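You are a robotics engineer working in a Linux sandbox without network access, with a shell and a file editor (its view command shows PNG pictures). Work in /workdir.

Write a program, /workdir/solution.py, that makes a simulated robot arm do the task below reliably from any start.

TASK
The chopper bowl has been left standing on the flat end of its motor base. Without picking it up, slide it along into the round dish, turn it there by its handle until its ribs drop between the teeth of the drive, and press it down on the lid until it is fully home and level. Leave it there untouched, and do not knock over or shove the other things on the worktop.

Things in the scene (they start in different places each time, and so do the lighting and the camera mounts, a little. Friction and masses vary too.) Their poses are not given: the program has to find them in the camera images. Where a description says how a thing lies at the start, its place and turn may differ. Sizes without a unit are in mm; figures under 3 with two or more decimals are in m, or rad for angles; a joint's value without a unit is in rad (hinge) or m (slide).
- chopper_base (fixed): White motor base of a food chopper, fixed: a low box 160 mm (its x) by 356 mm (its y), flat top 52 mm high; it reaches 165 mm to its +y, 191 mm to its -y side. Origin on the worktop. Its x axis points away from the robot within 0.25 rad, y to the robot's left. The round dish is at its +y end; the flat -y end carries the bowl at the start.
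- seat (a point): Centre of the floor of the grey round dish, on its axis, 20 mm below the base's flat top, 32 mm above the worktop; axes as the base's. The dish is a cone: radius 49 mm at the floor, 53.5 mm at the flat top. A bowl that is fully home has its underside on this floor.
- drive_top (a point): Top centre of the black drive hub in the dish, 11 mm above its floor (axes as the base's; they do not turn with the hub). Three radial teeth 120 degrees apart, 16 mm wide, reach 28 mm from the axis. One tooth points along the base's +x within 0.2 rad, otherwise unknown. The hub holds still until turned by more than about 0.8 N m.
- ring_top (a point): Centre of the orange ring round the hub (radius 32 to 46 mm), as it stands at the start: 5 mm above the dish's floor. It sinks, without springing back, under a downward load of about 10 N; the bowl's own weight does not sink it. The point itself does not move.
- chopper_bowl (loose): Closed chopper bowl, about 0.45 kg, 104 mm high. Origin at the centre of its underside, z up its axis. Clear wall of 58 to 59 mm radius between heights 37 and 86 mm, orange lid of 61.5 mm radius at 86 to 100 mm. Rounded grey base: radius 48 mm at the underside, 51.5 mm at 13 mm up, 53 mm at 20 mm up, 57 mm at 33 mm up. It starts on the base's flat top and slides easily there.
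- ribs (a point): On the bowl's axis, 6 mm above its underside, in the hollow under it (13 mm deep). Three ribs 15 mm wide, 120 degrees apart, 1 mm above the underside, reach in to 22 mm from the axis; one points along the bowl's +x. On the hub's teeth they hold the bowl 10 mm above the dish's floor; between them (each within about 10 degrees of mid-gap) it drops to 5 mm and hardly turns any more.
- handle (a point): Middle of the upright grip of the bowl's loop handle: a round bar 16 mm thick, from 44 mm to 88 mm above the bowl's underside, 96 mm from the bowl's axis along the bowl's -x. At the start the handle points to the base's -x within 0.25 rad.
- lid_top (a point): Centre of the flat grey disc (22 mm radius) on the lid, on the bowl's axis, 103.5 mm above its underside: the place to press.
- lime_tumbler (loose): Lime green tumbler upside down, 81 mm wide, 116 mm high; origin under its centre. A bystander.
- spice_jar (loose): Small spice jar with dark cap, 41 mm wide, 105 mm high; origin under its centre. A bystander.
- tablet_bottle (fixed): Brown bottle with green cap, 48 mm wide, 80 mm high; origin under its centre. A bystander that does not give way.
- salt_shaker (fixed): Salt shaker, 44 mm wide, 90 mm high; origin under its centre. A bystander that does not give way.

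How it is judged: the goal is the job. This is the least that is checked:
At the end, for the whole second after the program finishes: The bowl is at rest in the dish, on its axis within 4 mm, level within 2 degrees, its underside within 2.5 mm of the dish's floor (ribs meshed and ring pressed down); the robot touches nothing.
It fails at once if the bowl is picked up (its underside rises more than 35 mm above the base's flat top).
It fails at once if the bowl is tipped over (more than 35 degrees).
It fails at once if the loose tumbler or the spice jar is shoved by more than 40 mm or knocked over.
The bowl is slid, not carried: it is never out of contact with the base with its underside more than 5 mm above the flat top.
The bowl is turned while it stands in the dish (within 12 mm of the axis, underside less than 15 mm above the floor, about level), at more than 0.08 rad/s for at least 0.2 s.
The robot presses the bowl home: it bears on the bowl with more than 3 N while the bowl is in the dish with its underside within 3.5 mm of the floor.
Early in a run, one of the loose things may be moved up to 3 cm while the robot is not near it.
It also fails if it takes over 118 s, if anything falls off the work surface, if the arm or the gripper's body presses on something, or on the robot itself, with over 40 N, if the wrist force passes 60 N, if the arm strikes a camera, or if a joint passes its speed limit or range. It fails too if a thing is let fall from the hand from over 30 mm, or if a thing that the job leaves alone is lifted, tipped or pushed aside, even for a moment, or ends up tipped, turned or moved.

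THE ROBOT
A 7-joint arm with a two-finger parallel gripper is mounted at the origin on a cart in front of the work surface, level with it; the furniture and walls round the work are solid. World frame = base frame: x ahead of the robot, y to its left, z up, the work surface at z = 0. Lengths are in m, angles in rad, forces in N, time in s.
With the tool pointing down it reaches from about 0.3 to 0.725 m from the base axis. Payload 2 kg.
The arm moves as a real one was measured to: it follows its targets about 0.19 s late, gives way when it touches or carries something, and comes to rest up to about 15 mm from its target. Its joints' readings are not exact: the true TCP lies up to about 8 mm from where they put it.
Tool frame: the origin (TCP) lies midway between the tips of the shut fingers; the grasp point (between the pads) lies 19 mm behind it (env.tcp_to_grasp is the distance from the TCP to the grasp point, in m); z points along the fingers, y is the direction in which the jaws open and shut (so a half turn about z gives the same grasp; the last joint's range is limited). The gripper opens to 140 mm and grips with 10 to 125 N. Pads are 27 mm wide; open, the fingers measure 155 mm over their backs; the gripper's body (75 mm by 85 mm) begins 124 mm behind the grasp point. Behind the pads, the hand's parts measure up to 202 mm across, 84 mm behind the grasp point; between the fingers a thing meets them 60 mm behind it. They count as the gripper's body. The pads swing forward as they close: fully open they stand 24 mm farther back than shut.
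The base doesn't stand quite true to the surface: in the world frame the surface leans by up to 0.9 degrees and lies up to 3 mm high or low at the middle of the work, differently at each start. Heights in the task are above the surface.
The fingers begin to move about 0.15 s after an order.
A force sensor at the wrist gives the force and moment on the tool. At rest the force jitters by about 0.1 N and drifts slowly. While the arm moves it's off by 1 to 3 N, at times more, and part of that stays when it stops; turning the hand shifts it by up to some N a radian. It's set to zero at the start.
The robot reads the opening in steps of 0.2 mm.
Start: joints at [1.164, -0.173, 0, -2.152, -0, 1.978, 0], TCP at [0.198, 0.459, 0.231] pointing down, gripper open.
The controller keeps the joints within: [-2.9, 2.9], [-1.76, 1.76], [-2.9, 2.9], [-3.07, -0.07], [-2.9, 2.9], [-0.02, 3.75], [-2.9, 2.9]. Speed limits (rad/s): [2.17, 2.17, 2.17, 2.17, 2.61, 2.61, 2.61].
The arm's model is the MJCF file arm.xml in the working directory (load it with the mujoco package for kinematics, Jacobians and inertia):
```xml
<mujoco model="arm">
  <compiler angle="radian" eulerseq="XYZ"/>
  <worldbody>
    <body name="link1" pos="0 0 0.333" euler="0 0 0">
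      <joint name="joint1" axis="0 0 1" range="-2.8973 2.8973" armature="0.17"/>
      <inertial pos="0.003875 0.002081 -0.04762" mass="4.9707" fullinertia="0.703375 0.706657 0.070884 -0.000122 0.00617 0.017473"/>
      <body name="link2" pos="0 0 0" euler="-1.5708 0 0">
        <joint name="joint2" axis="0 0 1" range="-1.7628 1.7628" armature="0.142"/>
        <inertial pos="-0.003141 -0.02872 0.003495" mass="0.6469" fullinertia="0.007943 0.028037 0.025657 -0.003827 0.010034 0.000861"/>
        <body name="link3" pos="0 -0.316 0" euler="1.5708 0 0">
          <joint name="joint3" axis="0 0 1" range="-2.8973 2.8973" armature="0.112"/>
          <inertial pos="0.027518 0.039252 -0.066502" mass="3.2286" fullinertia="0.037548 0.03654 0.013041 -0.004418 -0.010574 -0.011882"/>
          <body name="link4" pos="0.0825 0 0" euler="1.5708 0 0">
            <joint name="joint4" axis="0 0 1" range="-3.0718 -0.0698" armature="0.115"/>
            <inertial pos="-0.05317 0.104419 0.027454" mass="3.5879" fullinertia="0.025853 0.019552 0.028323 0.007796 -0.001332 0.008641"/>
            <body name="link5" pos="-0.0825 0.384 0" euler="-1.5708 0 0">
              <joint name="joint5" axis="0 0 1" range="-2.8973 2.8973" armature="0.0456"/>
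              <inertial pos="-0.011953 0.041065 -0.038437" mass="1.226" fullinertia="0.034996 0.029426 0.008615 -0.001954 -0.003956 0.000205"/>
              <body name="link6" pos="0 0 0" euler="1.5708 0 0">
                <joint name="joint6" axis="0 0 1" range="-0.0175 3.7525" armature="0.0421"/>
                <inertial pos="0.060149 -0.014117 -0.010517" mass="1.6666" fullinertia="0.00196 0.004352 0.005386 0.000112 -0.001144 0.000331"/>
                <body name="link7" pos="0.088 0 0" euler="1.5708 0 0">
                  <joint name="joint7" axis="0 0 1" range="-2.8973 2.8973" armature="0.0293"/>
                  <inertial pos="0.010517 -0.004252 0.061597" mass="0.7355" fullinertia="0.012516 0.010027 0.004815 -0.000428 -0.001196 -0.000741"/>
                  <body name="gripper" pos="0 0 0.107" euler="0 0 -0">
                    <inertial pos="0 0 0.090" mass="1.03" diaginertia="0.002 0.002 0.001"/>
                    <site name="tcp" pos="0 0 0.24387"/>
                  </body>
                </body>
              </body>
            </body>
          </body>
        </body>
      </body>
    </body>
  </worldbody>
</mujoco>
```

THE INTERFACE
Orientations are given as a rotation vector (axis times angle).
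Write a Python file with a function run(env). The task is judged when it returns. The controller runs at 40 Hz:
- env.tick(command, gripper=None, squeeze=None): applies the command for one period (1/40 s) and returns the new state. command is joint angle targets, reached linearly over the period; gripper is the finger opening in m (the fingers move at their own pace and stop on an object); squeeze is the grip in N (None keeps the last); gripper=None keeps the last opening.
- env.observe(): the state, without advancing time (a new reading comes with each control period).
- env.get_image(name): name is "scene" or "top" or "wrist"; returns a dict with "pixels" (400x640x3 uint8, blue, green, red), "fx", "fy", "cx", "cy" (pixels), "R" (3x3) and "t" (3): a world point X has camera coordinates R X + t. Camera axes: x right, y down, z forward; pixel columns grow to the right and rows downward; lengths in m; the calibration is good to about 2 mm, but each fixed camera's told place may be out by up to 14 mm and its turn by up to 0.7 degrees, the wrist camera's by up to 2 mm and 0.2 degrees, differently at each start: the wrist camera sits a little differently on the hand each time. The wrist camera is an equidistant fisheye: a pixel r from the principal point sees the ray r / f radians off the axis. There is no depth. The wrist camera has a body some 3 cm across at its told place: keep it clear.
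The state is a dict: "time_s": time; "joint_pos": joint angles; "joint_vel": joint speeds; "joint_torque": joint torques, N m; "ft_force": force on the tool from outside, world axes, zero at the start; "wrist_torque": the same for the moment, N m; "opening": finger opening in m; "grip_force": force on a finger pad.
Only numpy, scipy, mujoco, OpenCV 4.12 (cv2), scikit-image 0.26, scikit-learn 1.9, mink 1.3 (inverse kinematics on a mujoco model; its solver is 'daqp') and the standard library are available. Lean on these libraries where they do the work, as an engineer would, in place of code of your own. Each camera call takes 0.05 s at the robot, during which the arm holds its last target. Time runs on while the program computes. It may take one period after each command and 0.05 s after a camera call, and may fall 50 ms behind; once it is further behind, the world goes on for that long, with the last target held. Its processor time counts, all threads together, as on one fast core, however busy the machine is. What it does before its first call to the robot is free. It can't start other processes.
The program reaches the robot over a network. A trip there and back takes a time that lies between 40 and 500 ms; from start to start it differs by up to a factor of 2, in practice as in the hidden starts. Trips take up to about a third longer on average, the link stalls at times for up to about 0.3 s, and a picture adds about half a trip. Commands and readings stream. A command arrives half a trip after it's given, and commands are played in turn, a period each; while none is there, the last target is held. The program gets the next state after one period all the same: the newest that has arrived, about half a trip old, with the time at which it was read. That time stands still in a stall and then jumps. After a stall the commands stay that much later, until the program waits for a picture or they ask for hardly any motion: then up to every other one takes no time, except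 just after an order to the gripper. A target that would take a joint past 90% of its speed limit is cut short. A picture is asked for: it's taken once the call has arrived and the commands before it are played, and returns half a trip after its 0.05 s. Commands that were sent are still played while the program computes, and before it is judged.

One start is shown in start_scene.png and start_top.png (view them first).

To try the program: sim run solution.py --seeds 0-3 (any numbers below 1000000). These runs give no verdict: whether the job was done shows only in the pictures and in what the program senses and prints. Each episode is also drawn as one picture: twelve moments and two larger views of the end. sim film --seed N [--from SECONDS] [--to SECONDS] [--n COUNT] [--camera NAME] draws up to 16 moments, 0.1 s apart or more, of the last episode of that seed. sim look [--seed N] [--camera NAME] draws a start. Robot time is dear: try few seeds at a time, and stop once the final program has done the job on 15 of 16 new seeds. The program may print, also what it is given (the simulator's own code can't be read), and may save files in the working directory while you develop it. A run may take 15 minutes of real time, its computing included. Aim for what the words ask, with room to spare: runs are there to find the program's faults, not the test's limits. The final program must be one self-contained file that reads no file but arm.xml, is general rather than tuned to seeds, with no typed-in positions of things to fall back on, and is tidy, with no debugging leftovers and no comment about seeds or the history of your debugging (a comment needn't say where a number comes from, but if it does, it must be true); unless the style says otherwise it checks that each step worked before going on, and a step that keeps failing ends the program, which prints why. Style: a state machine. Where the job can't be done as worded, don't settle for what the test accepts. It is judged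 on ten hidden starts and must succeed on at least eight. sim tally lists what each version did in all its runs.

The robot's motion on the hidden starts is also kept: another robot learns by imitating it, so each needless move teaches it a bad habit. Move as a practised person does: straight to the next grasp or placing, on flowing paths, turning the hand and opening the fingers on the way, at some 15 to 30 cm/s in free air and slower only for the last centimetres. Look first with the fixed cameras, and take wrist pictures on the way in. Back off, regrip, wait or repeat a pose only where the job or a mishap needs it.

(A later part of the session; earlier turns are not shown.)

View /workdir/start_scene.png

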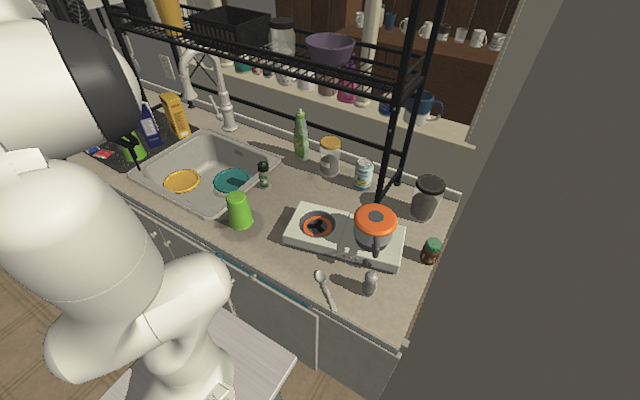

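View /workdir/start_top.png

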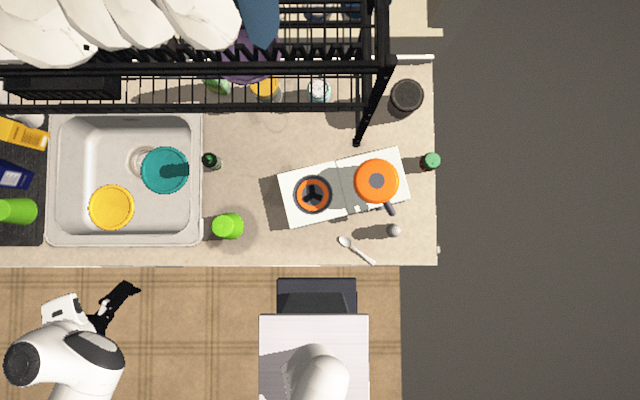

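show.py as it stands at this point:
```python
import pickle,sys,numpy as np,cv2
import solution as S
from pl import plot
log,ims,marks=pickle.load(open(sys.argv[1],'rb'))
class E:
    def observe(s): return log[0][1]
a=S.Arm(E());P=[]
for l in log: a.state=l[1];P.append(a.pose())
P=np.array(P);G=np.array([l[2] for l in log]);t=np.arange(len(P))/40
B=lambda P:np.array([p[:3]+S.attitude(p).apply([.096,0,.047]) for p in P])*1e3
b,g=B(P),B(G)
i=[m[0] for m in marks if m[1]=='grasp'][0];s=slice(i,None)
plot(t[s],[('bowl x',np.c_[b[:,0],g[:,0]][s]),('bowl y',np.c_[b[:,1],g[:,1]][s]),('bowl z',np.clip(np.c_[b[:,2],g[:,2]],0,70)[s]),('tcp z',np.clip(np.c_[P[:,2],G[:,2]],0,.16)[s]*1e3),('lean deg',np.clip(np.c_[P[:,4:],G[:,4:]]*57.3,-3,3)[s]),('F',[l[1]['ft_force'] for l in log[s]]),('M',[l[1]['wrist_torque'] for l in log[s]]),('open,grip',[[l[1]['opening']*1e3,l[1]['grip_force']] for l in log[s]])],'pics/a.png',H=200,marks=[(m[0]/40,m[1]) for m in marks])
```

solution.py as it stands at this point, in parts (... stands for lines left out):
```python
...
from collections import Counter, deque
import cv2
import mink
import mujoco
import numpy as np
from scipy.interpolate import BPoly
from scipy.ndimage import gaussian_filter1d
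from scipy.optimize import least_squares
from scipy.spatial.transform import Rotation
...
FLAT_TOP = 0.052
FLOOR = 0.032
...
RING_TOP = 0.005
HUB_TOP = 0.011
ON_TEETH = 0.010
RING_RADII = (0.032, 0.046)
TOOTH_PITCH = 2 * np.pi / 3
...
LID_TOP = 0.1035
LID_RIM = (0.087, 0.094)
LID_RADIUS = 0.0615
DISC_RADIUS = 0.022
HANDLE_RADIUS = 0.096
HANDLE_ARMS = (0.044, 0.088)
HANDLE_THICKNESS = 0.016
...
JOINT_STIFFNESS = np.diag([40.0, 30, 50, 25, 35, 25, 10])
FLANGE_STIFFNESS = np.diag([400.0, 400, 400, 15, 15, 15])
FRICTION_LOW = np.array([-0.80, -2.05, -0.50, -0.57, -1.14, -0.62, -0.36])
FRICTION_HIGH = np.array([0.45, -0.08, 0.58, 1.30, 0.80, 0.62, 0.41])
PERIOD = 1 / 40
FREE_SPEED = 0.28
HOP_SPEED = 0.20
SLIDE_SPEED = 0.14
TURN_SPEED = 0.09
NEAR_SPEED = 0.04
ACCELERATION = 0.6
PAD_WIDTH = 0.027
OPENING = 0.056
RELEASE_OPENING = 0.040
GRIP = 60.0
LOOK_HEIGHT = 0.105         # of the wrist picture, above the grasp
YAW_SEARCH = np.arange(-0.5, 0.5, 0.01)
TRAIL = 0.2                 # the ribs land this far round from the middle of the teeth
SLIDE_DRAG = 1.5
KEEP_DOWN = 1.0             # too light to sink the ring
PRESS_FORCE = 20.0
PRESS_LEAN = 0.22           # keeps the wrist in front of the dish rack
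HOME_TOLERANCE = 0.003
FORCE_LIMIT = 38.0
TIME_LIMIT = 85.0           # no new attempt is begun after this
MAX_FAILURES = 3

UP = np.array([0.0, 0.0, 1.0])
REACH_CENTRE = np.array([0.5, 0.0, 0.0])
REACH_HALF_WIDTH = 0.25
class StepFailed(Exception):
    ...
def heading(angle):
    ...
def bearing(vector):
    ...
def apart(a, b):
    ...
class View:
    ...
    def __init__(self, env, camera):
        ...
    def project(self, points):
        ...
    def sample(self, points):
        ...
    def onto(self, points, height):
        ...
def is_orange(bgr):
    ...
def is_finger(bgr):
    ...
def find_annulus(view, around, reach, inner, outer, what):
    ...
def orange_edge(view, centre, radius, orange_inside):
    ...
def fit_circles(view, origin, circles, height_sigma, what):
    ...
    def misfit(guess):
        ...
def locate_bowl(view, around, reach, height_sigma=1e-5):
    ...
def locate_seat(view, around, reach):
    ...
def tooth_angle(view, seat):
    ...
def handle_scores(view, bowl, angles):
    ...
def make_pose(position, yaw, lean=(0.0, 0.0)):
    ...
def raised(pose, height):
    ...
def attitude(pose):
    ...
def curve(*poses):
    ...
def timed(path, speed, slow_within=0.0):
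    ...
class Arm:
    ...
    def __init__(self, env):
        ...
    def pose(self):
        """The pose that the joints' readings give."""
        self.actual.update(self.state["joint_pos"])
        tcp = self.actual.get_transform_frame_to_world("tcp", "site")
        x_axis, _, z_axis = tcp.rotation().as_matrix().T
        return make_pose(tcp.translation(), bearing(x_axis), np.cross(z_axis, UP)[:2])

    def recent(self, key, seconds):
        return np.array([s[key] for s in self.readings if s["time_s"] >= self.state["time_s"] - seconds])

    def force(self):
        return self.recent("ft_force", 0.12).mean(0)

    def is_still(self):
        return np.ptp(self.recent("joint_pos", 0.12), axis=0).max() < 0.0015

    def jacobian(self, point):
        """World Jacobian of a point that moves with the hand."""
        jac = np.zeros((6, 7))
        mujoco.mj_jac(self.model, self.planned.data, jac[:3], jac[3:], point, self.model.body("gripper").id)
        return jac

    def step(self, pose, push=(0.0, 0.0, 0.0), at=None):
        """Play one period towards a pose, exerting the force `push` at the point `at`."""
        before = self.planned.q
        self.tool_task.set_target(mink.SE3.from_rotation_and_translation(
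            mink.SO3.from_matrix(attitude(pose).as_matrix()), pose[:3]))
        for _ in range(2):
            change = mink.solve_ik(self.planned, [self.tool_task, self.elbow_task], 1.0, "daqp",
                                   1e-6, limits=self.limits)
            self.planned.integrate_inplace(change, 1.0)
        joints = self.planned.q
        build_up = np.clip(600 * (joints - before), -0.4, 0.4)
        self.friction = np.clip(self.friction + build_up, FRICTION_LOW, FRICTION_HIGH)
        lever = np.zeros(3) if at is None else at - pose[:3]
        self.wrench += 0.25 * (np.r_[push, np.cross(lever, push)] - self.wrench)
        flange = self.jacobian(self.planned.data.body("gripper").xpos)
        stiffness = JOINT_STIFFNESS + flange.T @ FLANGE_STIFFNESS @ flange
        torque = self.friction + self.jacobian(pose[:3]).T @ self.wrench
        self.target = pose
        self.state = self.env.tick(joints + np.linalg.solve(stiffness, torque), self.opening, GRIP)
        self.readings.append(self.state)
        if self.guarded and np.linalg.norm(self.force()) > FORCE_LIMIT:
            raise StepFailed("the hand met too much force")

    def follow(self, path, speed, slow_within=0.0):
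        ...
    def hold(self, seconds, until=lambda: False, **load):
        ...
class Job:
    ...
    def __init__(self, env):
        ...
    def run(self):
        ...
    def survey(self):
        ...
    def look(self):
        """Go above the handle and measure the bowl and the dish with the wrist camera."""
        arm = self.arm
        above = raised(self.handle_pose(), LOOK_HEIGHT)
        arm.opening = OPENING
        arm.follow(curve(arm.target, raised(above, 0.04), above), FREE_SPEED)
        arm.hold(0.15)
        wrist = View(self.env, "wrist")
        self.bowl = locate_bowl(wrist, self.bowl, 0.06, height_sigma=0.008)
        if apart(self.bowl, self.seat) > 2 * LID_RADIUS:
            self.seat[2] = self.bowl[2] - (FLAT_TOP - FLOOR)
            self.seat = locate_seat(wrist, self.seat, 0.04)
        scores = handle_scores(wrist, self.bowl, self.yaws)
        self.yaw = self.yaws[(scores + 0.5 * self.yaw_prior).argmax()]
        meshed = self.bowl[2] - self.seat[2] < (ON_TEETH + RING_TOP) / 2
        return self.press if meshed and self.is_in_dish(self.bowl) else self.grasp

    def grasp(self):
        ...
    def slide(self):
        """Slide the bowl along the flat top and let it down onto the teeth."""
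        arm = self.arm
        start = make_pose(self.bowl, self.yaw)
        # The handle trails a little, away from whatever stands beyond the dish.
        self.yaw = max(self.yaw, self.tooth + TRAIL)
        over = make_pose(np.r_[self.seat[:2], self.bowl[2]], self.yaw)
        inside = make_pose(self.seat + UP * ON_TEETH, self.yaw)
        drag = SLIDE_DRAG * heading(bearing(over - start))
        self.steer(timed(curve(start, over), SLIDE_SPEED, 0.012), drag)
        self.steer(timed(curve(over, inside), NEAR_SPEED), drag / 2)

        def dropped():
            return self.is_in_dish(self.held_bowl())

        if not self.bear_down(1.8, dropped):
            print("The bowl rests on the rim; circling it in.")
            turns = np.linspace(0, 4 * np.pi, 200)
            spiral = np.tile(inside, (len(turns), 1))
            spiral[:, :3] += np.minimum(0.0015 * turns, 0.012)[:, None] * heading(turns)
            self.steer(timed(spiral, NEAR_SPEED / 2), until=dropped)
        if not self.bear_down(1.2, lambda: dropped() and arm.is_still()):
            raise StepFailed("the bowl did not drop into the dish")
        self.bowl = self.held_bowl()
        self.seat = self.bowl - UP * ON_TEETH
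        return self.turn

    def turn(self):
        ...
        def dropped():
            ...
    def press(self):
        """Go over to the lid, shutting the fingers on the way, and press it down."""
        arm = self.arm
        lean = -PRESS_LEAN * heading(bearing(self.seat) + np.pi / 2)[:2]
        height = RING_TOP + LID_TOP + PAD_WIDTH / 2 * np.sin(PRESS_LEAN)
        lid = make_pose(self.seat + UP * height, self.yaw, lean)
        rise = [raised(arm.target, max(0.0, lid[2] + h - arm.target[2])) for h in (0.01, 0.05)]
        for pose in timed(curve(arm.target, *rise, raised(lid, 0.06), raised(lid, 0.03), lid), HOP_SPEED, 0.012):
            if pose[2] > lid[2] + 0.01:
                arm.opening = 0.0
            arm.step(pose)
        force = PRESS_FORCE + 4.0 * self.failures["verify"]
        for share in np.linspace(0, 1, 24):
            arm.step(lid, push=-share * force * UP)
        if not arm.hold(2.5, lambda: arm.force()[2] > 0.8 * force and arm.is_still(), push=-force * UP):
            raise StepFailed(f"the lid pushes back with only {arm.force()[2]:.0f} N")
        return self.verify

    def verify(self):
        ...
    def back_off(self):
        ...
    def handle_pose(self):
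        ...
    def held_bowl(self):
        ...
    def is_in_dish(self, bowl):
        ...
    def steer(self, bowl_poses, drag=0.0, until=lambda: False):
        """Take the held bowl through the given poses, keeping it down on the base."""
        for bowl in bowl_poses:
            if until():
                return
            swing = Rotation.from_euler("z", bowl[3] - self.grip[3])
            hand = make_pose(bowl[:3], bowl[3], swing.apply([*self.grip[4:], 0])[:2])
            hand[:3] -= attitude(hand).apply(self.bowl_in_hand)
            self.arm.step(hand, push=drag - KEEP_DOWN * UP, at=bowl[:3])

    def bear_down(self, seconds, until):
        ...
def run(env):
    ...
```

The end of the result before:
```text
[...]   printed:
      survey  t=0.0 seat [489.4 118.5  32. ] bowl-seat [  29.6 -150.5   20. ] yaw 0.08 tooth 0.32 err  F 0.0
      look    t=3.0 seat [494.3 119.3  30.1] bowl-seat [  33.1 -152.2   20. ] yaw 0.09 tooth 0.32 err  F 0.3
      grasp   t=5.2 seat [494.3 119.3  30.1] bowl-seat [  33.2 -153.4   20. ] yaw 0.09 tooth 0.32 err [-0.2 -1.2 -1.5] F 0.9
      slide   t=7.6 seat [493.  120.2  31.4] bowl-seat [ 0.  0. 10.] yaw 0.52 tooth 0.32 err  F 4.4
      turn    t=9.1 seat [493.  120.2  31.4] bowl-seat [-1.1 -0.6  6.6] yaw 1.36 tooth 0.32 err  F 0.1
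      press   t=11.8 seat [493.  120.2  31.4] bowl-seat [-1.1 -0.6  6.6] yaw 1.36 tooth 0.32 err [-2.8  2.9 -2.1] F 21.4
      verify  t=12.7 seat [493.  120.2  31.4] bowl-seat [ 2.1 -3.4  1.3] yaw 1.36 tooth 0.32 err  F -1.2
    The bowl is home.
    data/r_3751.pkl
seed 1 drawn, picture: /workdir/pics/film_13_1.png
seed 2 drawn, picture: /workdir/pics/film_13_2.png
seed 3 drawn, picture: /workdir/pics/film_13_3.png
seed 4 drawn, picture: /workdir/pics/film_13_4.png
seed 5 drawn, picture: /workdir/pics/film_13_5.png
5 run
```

```bash
cd /workdir; python show.py data/r_8596.pkl; cp pics/a.png pics/b.png; python show.py data/r_7222.pkl; python - <<'E'
import pickle,cv2,numpy as np
rows=[]
for n in (8596,12692,6708,7222,3751):
    l,ims,m=pickle.load(open(f'data/r_{n}.pkl','rb'));rows.append(np.hstack([ims[1][1]['pixels'][60:400,100:600],ims[2][1]['pixels'][20:360,100:540]]))
rows.append(rows[0]*0)
cv2.imwrite('pics/c.png',np.hstack([np.vstack(rows[:3]),np.vstack(rows[3:])]))
E
```

View /workdir/pics/b.png

View /workdir/pics/a.png

View /workdir/pics/c.png

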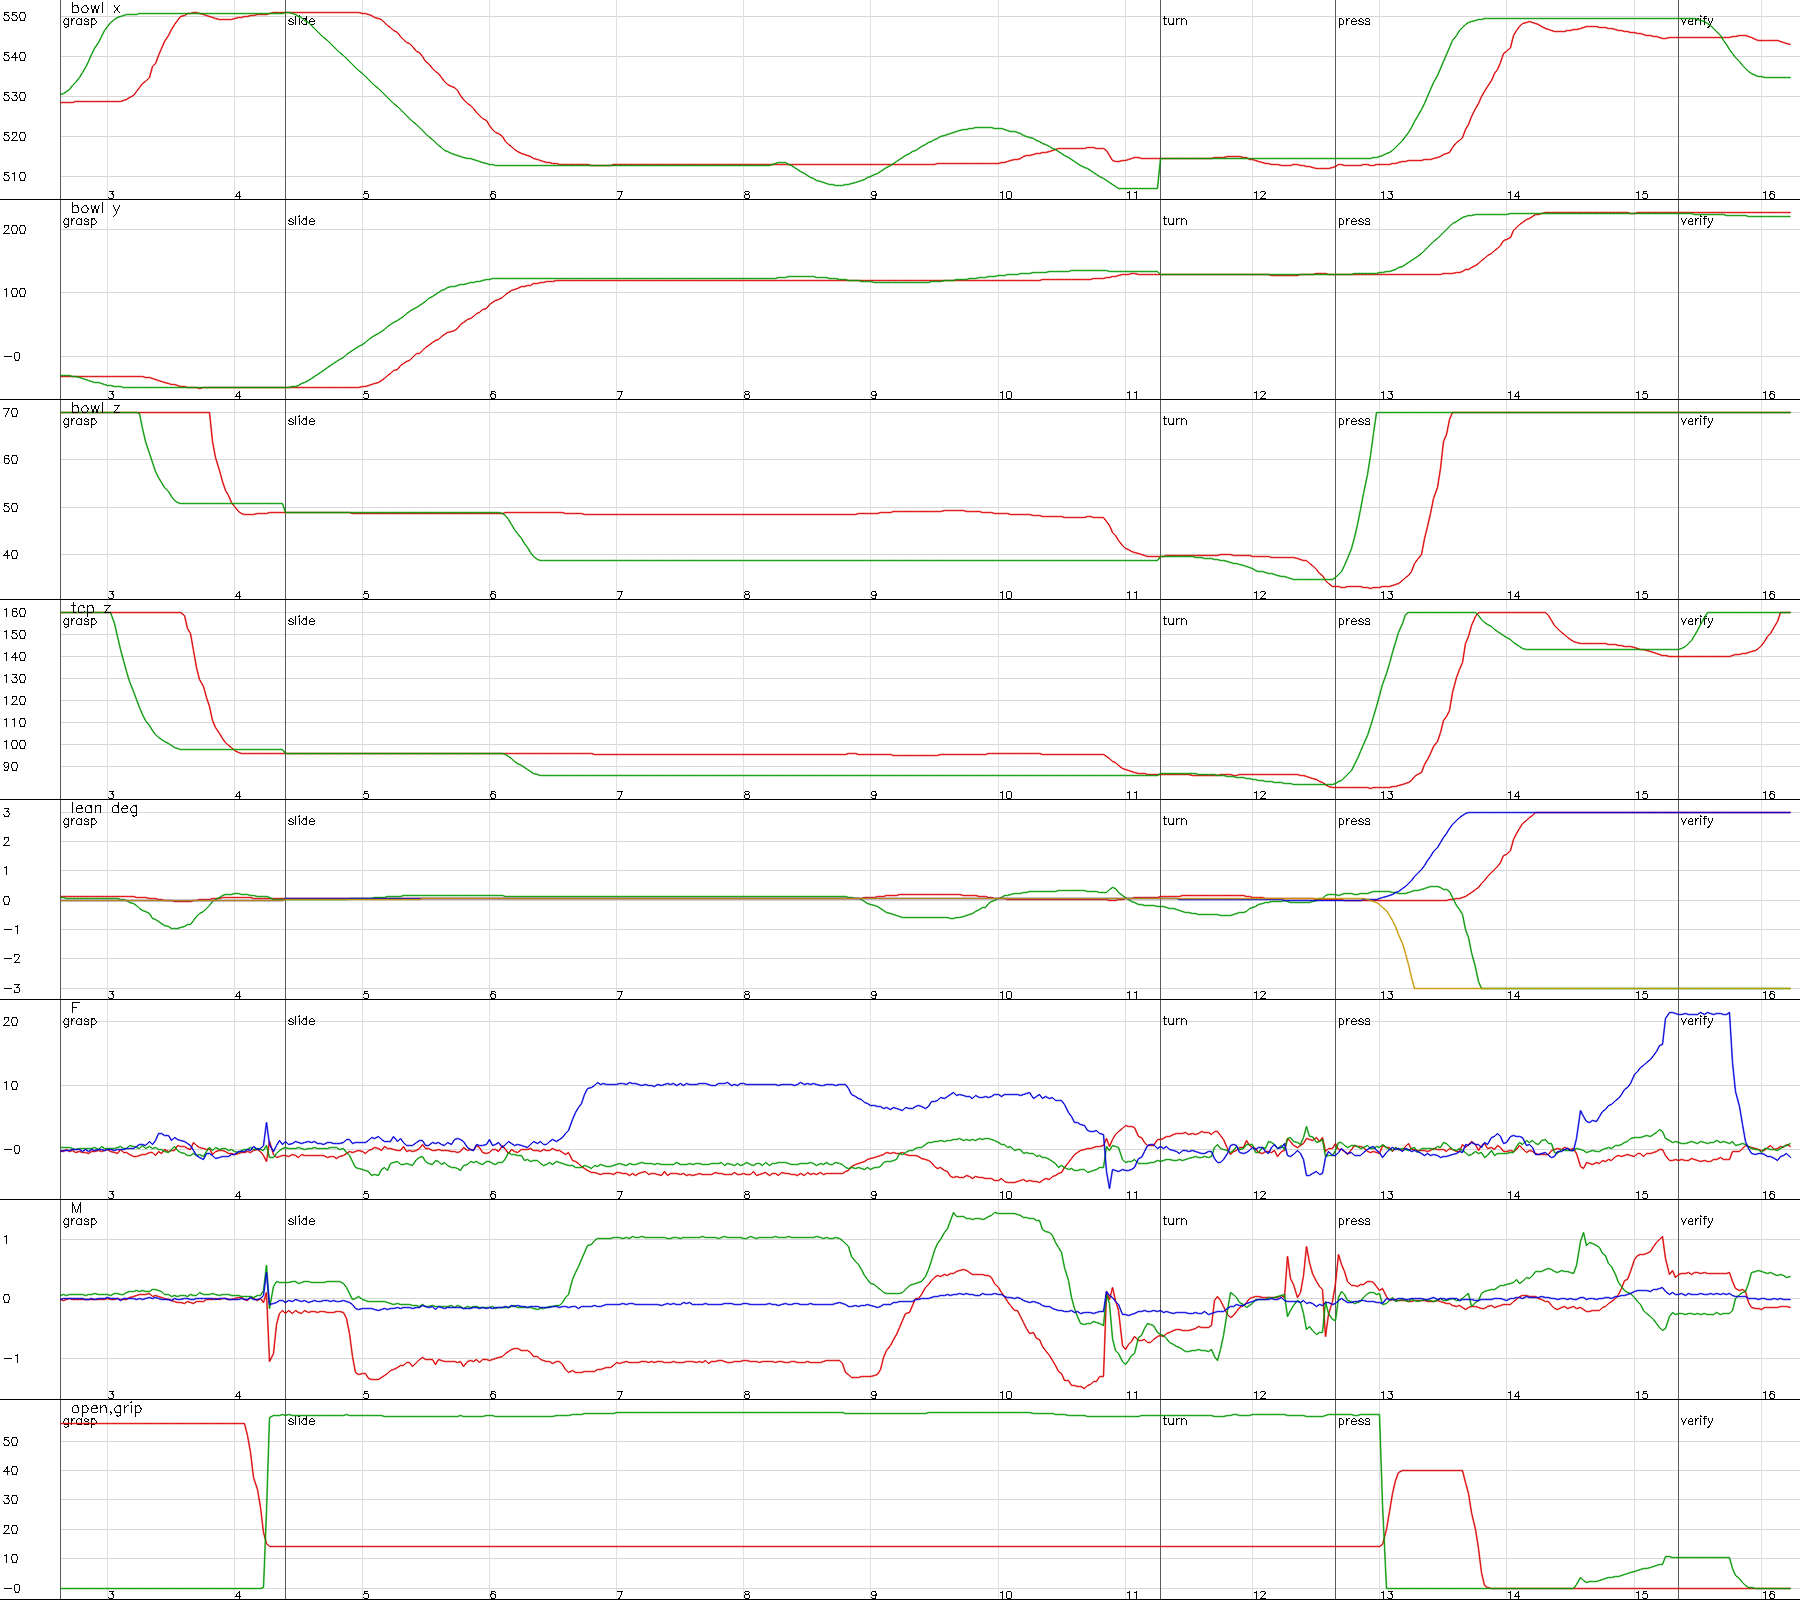

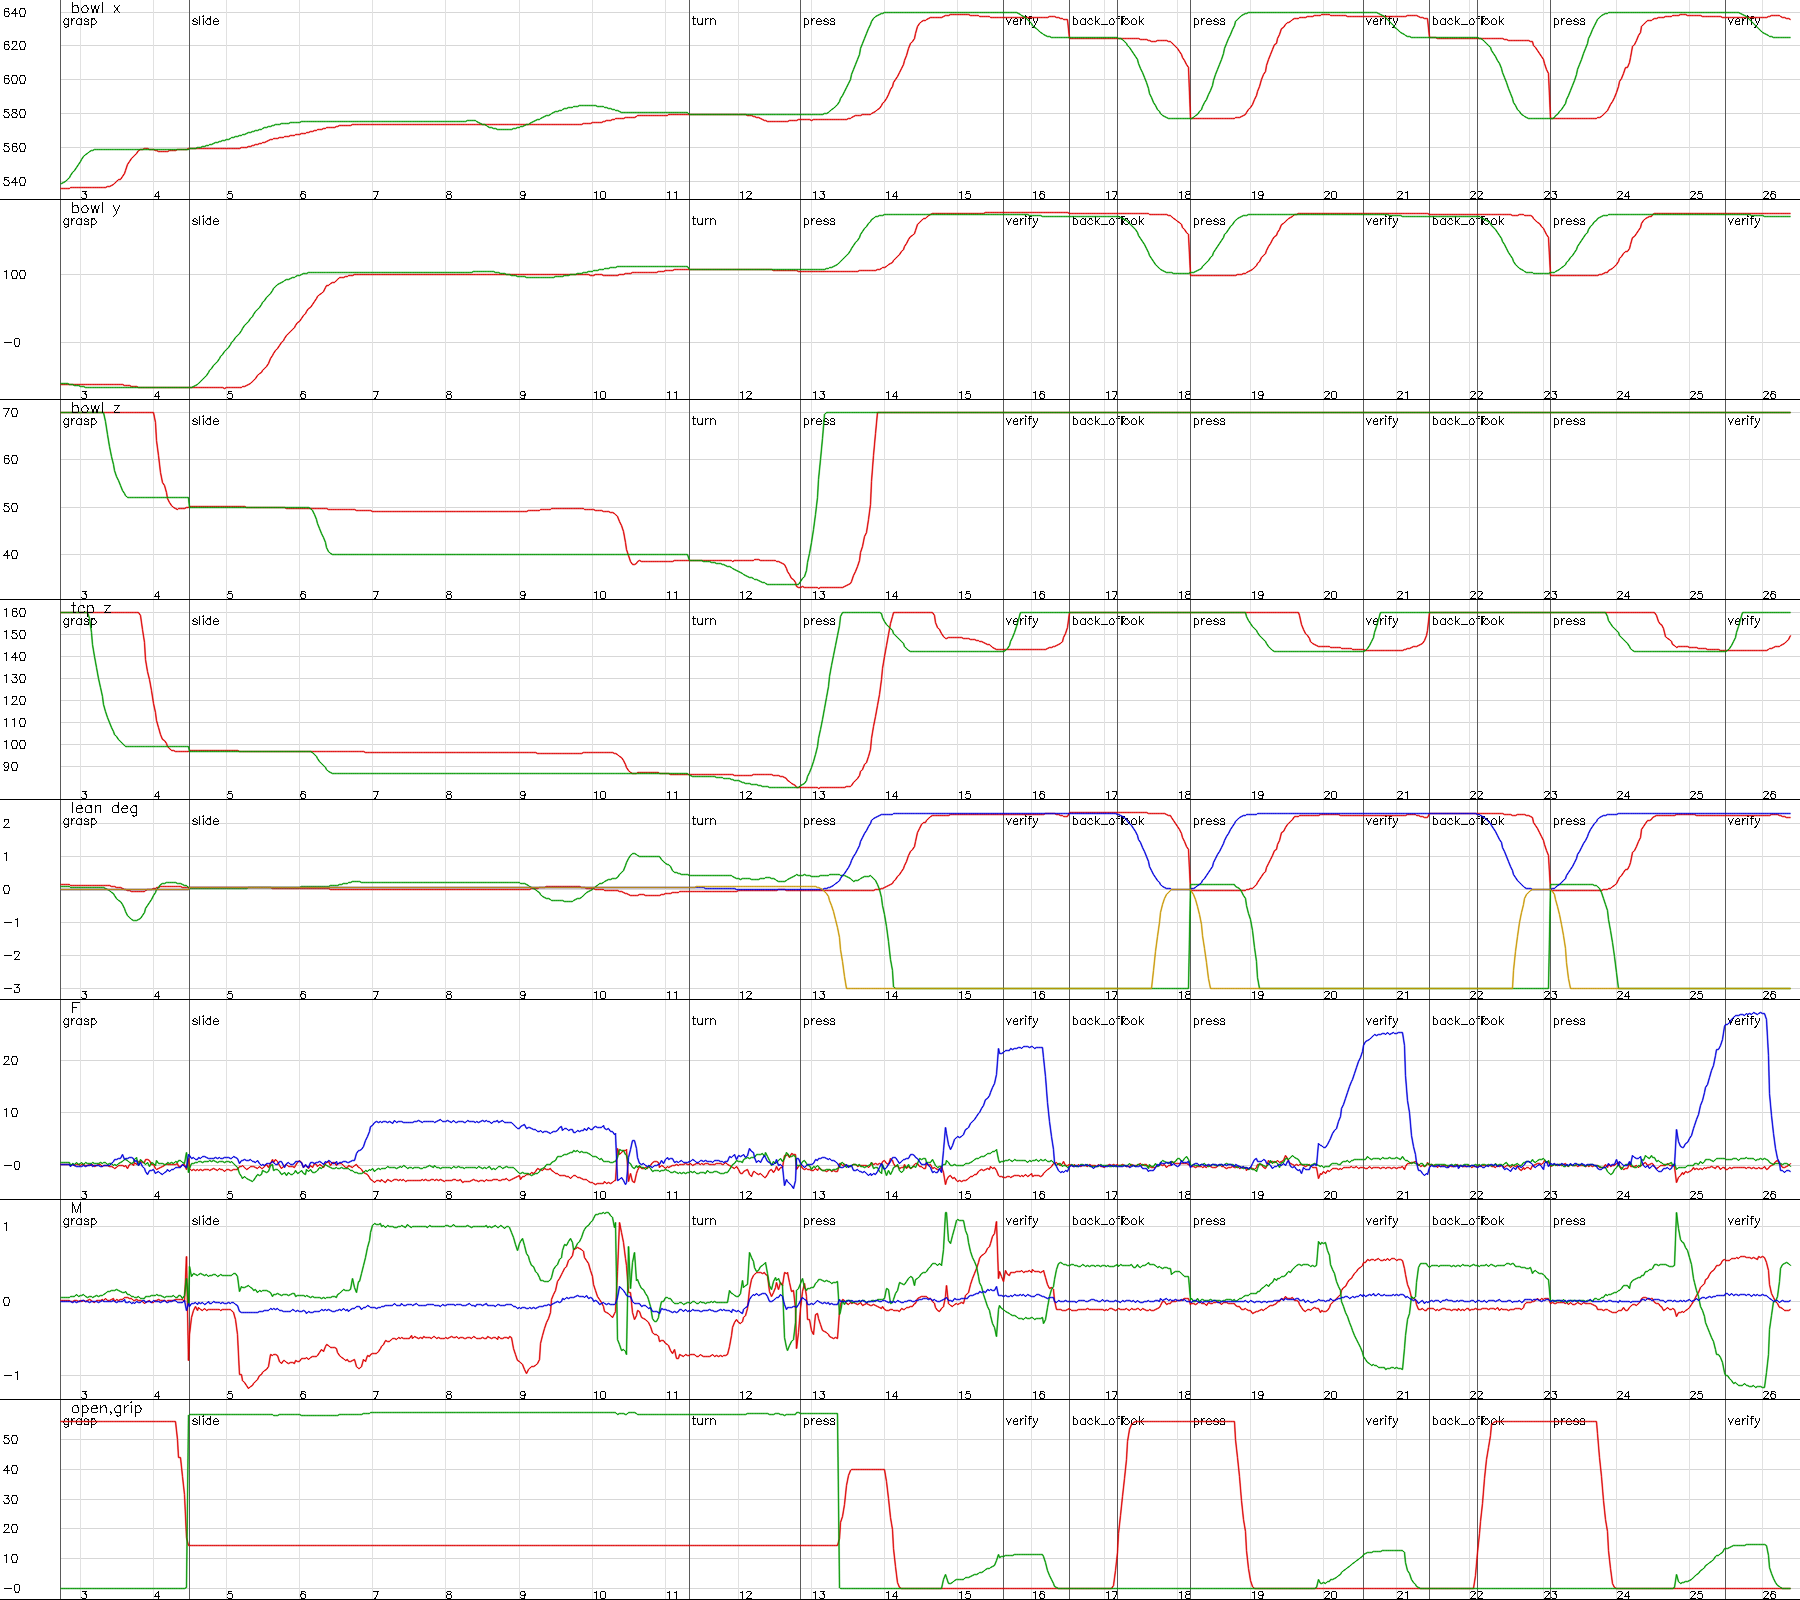

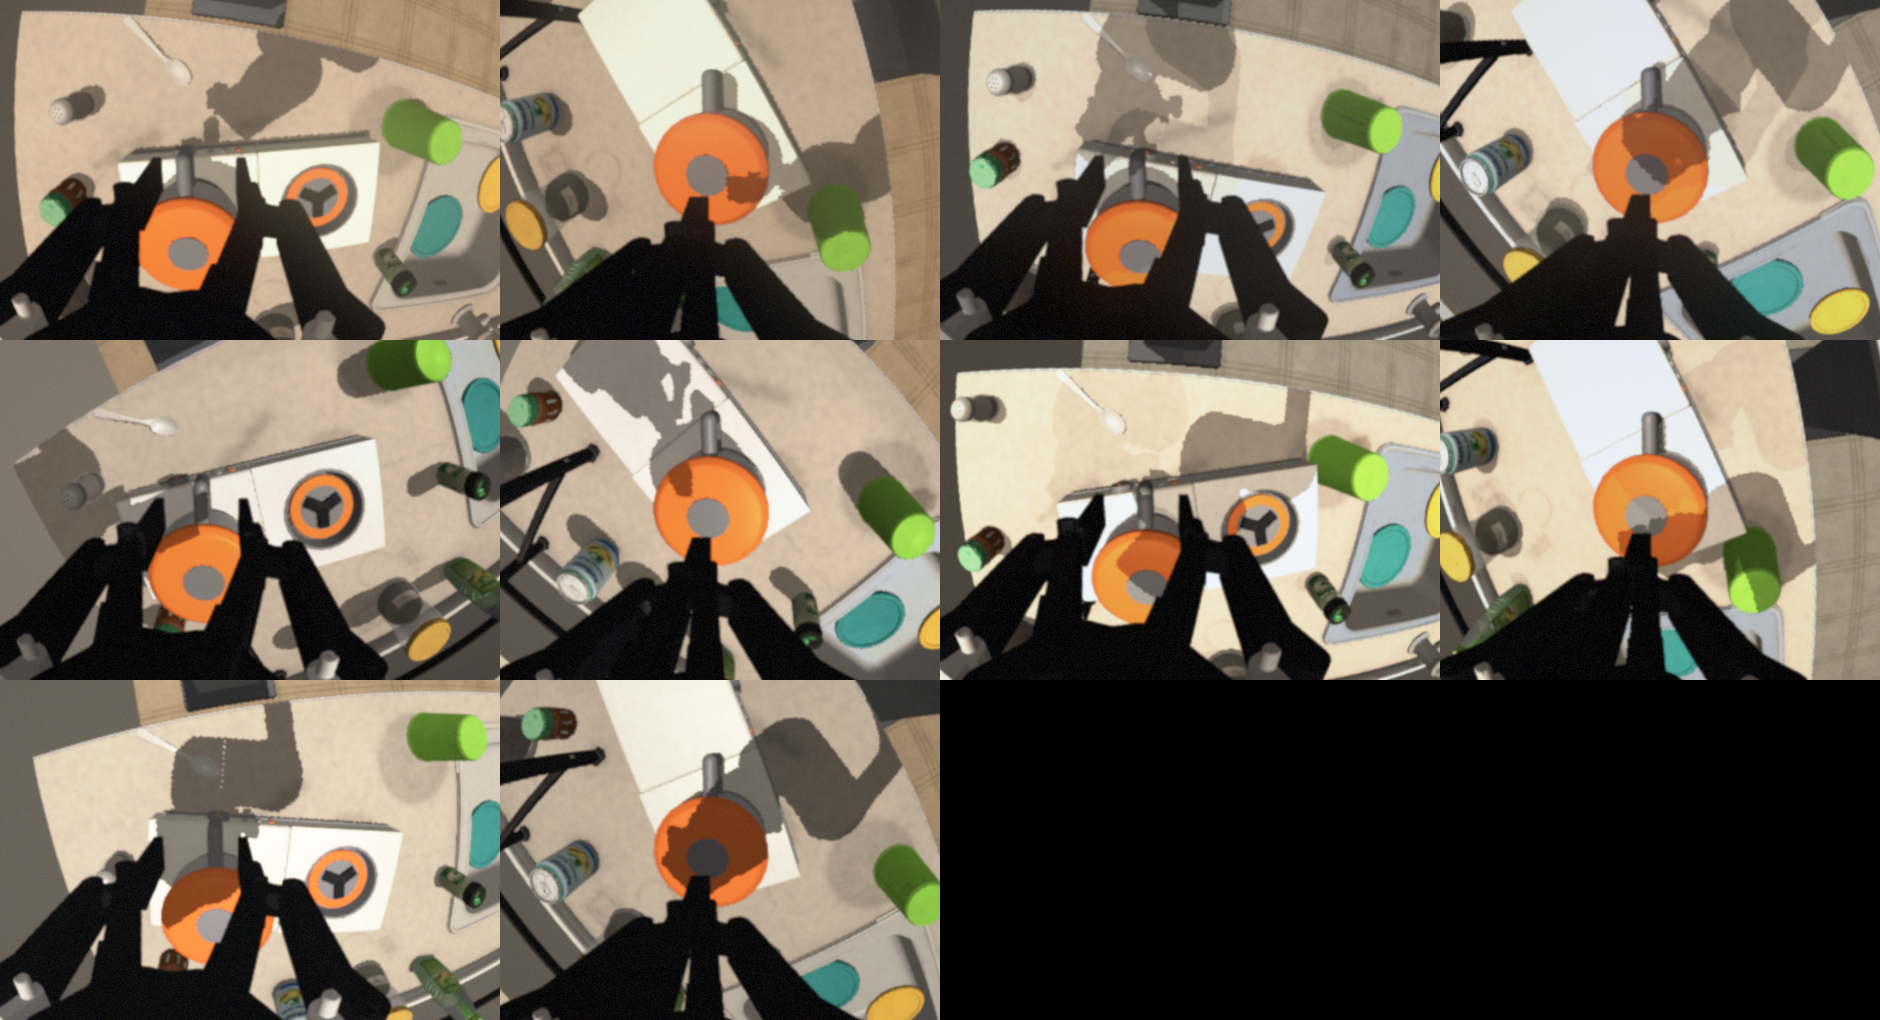

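```bash
cd /workdir; python - <<'E'
s=open('solution.py').read()
def rep(a,b):
    global s
    assert s.count(a)==1,a
    s=s.replace(a,b)
a=s.index("        over = make_pose(np.r_[self.seat[:2]");b=s.index("        if not self.bear_down(1.2,")
s=s[:a]+'''        # Aimed a little past the middle, the bowl sinks in on the way and the far wall stops it.
        way = heading(bearing(self.seat - self.bowl))
        past = make_pose(np.r_[self.seat[:2], self.bowl[2]] + OVERSHOOT * way, self.yaw)
        inside = make_pose(self.seat + UP * ON_TEETH + OVERSHOOT / 3 * way, self.yaw)
        self.steer([*timed(curve(start, past), SLIDE_SPEED, 0.015), *[past] * 4], SLIDE_DRAG)
        self.steer(timed(curve(past, inside), NEAR_SPEED))

        def dropped():
            return self.is_in_dish(self.held_bowl())

        if not self.bear_down(1.5, dropped):
            print("The bowl rests on the rim; circling it in.")
            turns = np.linspace(0, 6 * np.pi, 300)
            spiral = np.tile(raised(inside, 0.007), (len(turns), 1))
            spiral[:, :3] += np.minimum(0.001 * turns, 0.012)[:, None] * heading(turns)
            self.steer(timed(spiral, NEAR_SPEED * 0.75), SLIDE_DRAG, until=dropped)
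            self.steer([make_pose(np.r_[self.held_bowl()[:2], inside[2]], self.yaw)])
            self.bear_down(0.8, lambda: False)
'''+s[b:]
rep('''        """Take the held bowl through the given poses, keeping it down on the base."""
        for bowl in bowl_poses:
            if until():
                return
''','''        """Take the held bowl through the given poses, keeping it down and overcoming its drag."""
        way = np.zeros(3)
        for before, bowl in zip([bowl_poses[0], *bowl_poses], bowl_poses):
            if until():
                return
            if apart(bowl, before) > 0:
                way = heading(bearing(bowl - before))
''')
rep("push=drag - KEEP_DOWN","push=drag * way - KEEP_DOWN")
rep("SLIDE_DRAG = 1.5\n","SLIDE_DRAG = 2.5\nOVERSHOOT = 0.006\n")
rep("HOME_TOLERANCE = 0.003","HOME_TOLERANCE = 0.0045     # allows for the error of the measured height")
rep('''        above = raised(self.handle_pose(), LOOK_HEIGHT)
''','''        above = raised(self.handle_pose(), LOOK_HEIGHT)
        dish_in_view = apart(self.bowl, self.seat) > 2 * LID_RADIUS
        if dish_in_view:
            # Held so, the fingers leave the dish in sight.
            above[3] = min(self.yaw, bearing(self.seat - self.bowl) - np.pi / 2)
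            above[:3] += 0.015 * heading(above[3])
''')
rep("        if apart(self.bowl, self.seat) > 2 * LID_RADIUS:\n","        if dish_in_view:\n")
rep("dish_in_view = apart(self.bowl, self.seat) > 2 * LID_RADIUS","dish_in_view = apart(self.bowl, self.seat) > LID_RADIUS + RING_RADII[1]")
a=s.index("    def recent(");b=s.index("    def jacobian")
s=s[:a]+'''    def recent(self, key, count):
        return np.array([reading[key] for reading in list(self.readings)[-count:]])

    def force(self):
        return self.recent("ft_force", 4).mean(0)

    def is_still(self, readings=5):
        return np.ptp(self.recent("joint_pos", readings), axis=0).max() < 0.0015

'''+s[b:]
rep("        self.readings.append(self.state)\n",'''        if self.state["time_s"] > self.readings[-1]["time_s"]:
            self.readings.append(self.state)
''')
rep("maxlen=60","maxlen=20")
rep("0.8 * force and arm.is_still()","0.8 * force and arm.is_still(10)")
open('solution.py','w').write(s)
E
cat solution.py wrap.py > dev.py; sim run dev.py --seeds 1,4,6,7,8,9 || sim run dev.py --seeds 4-9
```

```text
seed 1: ran (18.12 s)
  peaks (forces smoothed over 0.04 s; joint_speed as a share of its limit): {'wrist_N': 21.56, 'joint_speed': 0.44}
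  printed:
      survey  t=0.0 seat [495.3 141.4  32. ] bowl-seat [  35.  -170.3   20. ] yaw 0.16 tooth 0.24 err  F 0.0
      look    t=3.0 seat [512.2 122.6  31.1] bowl-seat [  37.7 -170.8   20. ] yaw 0.19 tooth 0.24 err  F 0.2
      grasp   t=5.2 seat [512.2 122.6  31.1] bowl-seat [  38. -172.   20.] yaw 0.19 tooth 0.24 err [-0.2 -1.2 -1.9] F 1.1
    The bowl rests on the rim; circling it in.
      slide   t=11.0 seat [513.4 127.1  31.1] bowl-seat [ 0.  0. 10.] yaw 0.44 tooth 0.24 err  F 1.8
      turn    t=12.3 seat [513.4 127.1  31.1] bowl-seat [-2.   1.3  6.9] yaw 1.29 tooth 0.24 err  F -2.9
      press   t=15.2 seat [513.4 127.1  31.1] bowl-seat [-2.   1.3  6.9] yaw 1.29 tooth 0.24 err [-3.2  3.  -2.6] F 21.6
      verify  t=16.1 seat [513.4 127.1  31.1] bowl-seat [ 1.1 -1.8  1.5] yaw 1.29 tooth 0.24 err  F -1.2
    The bowl is home.
    data/r_8596.pkl
seed 4: ran (19.25 s)
  peaks (forces smoothed over 0.04 s; joint_speed as a share of its limit): {'wrist_N': 22.13, 'joint_speed': 0.45}
  printed:
      survey  t=0.0 seat [559.2 105.3  32. ] bowl-seat [ -21.  -166.3   20. ] yaw 0.13 tooth -0.06 err  F 0.0
      look    t=3.2 seat [574.8 101.4  32.2] bowl-seat [ -16.6 -169.5   20. ] yaw 0.14 tooth -0.06 err  F 0.3
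      grasp   t=5.9 seat [574.8 101.4  32.2] bowl-seat [ -16.5 -169.9   20. ] yaw 0.14 tooth -0.06 err [ 0.5 -0.4 -1.7] F 1.5
    The bowl rests on the rim; circling it in.
      slide   t=11.6 seat [576.8 103.9  31.7] bowl-seat [ 0.  0. 10.] yaw 0.14 tooth -0.06 err  F 0.9
      turn    t=13.1 seat [576.8 103.9  31.7] bowl-seat [-1.2  0.4  6.4] yaw 0.99 tooth -0.06 err  F -1.2
      press   t=16.1 seat [576.8 103.9  31.7] bowl-seat [-1.2  0.4  6.4] yaw 0.99 tooth -0.06 err [-2.2  3.1 -0.3] F 21.8
      verify  t=17.0 seat [576.8 103.9  31.7] bowl-seat [ 0.1 -1.9  1.8] yaw 0.99 tooth -0.06 err  F -1.0
    The bowl is home.
    data/r_7222.pkl
seed 6: ran (14.81 s)
  peaks (forces smoothed over 0.04 s; joint_speed as a share of its limit): {'wrist_N': 20.25, 'joint_speed': 0.45}
  printed:
      survey  t=0.0 seat [540.9 142.3  32. ] bowl-seat [ -30.  -163.9   20. ] yaw -0.35 tooth -0.02 err  F 0.0
      look    t=2.8 seat [549.3 147.1  36.8] bowl-seat [ -28.9 -165.6   20. ] yaw -0.20 tooth -0.02 err  F 0.1
      grasp   t=5.0 seat [549.3 147.1  36.8] bowl-seat [ -29.  -165.8   20. ] yaw -0.20 tooth -0.02 err [-0.4 -0.  -1.5] F 1.0
      slide   t=7.6 seat [549.2 149.7  36.6] bowl-seat [ 0.  0. 10.] yaw 0.18 tooth -0.02 err  F 5.0
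      turn    t=9.0 seat [549.2 149.7  36.6] bowl-seat [-1.6 -0.2  6.8] yaw 1.03 tooth -0.02 err  F -0.8
      press   t=11.9 seat [549.2 149.7  36.6] bowl-seat [-1.6 -0.2  6.8] yaw 1.03 tooth -0.02 err [-2.1  2.1 -4.9] F 20.6
      verify  t=12.8 seat [549.2 149.7  36.6] bowl-seat [-0.2 -1.8  0.5] yaw 1.03 tooth -0.02 err  F -1.0
    The bowl is home.
    data/r_32128.pkl
seed 7: ran (16.01 s)
  peaks (forces smoothed over 0.04 s; joint_speed as a share of its limit): {'wrist_N': 17.87, 'joint_speed': 0.44}
  printed:
      survey  t=0.0 seat [566.7 133.3  32. ] bowl-seat [ -28.6 -155.    20. ] yaw -0.10 tooth -0.01 err  F 0.0
      look    t=3.1 seat [570.7 133.5  36. ] bowl-seat [ -27.9 -156.    20. ] yaw 0.03 tooth -0.01 err  F -0.2
      grasp   t=5.6 seat [570.7 133.5  36. ] bowl-seat [ -27.9 -156.7   20. ] yaw 0.03 tooth -0.01 err [-0.2 -0.5 -1.6] F 0.7
      slide   t=8.0 seat [570.4 137.7  40.9] bowl-seat [ 0.  0. 10.] yaw 0.19 tooth -0.01 err  F -0.7
      turn    t=9.5 seat [570.4 137.7  40.9] bowl-seat [-1.6 -4.7  6.6] yaw 1.03 tooth -0.01 err  F -2.5
      press   t=12.8 seat [570.4 137.7  40.9] bowl-seat [-1.6 -4.7  6.6] yaw 1.03 tooth -0.01 err [-3.4  1.6 -8. ] F 18.0
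      verify  t=13.7 seat [570.4 137.7  40.9] bowl-seat [-0.7 -5.  -3.7] yaw 1.03 tooth -0.01 err  F -1.6
    The bowl is home.
    data/r_26493.pkl
seed 8: ran (16.6 s)
  peaks (forces smoothed over 0.04 s; joint_speed as a share of its limit): {'wrist_N': 20.83, 'joint_speed': 0.45}
  printed:
      survey  t=0.0 seat [511.2 128.5  32. ] bowl-seat [   8.2 -166.4   20. ] yaw 0.02 tooth -0.00 err  F 0.0
      look    t=3.2 seat [516.5 133.   33.1] bowl-seat [  10.7 -165.9   20. ] yaw -0.11 tooth -0.00 err  F -0.0
      grasp   t=5.9 seat [516.5 133.   33.1] bowl-seat [  10.7 -165.5   20. ] yaw -0.11 tooth -0.00 err [-0.3  0.4 -1.5] F 0.8
      slide   t=8.8 seat [516.3 136.1  32.7] bowl-seat [ 0.  0. 10.] yaw 0.20 tooth -0.00 err  F 3.9
      turn    t=10.3 seat [516.3 136.1  32.7] bowl-seat [0.  0.9 6.5] yaw 1.04 tooth -0.00 err  F 0.0
      press   t=13.4 seat [516.3 136.1  32.7] bowl-seat [0.  0.9 6.5] yaw 1.04 tooth -0.00 err [-1.9  2.3 -4. ] F 20.7
      verify  t=14.3 seat [516.3 136.1  32.7] bowl-seat [ 1.5 -0.4  0.5] yaw 1.04 tooth -0.00 err  F -1.5
    The bowl is home.
    data/r_6545.pkl
seed 9: ran (17.01 s)
  peaks (forces smoothed over 0.04 s; joint_speed as a share of its limit): {'wrist_N': 19.07, 'joint_speed': 0.42}
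  printed:
      survey  t=0.0 seat [566.9  75.4  32. ] bowl-seat [  24.5 -173.3   20. ] yaw 0.04 tooth 0.32 err  F 0.0
      look    t=3.4 seat [555.3  68.1  34. ] bowl-seat [  28.4 -172.3   20. ] yaw 0.05 tooth 0.32 err  F 0.1
      grasp   t=6.0 seat [555.3  68.1  34. ] bowl-seat [  28.4 -173.1   20. ] yaw 0.05 tooth 0.32 err [-0.2 -0.7 -1.8] F 0.2
      slide   t=9.1 seat [555.5  69.5  32.5] bowl-seat [ 0.  0. 10.] yaw 0.52 tooth 0.32 err  F 3.0
      turn    t=10.6 seat [555.5  69.5  32.5] bowl-seat [-0.   0.1  6.9] yaw 1.37 tooth 0.32 err  F -1.6
      press   t=13.8 seat [555.5  69.5  32.5] bowl-seat [-0.   0.1  6.9] yaw 1.37 tooth 0.32 err [-1.2  3.7 -5.3] F 18.8
      verify  t=14.7 seat [555.5  69.5  32.5] bowl-seat [ 2.5  0.8 -0.8] yaw 1.37 tooth 0.32 err  F -1.1
    The bowl is home.
    data/r_11286.pkl
seed 1 drawn, picture: /workdir/pics/film_19_1.png
seed 4 drawn, picture: /workdir/pics/film_19_4.png
seed 6 drawn, picture: /workdir/pics/film_19_6.png
seed 7 drawn, picture: /workdir/pics/film_19_7.png
seed 8 drawn, picture: /workdir/pics/film_19_8.png
seed 9 drawn, picture: /workdir/pics/film_19_9.png
6 run
```

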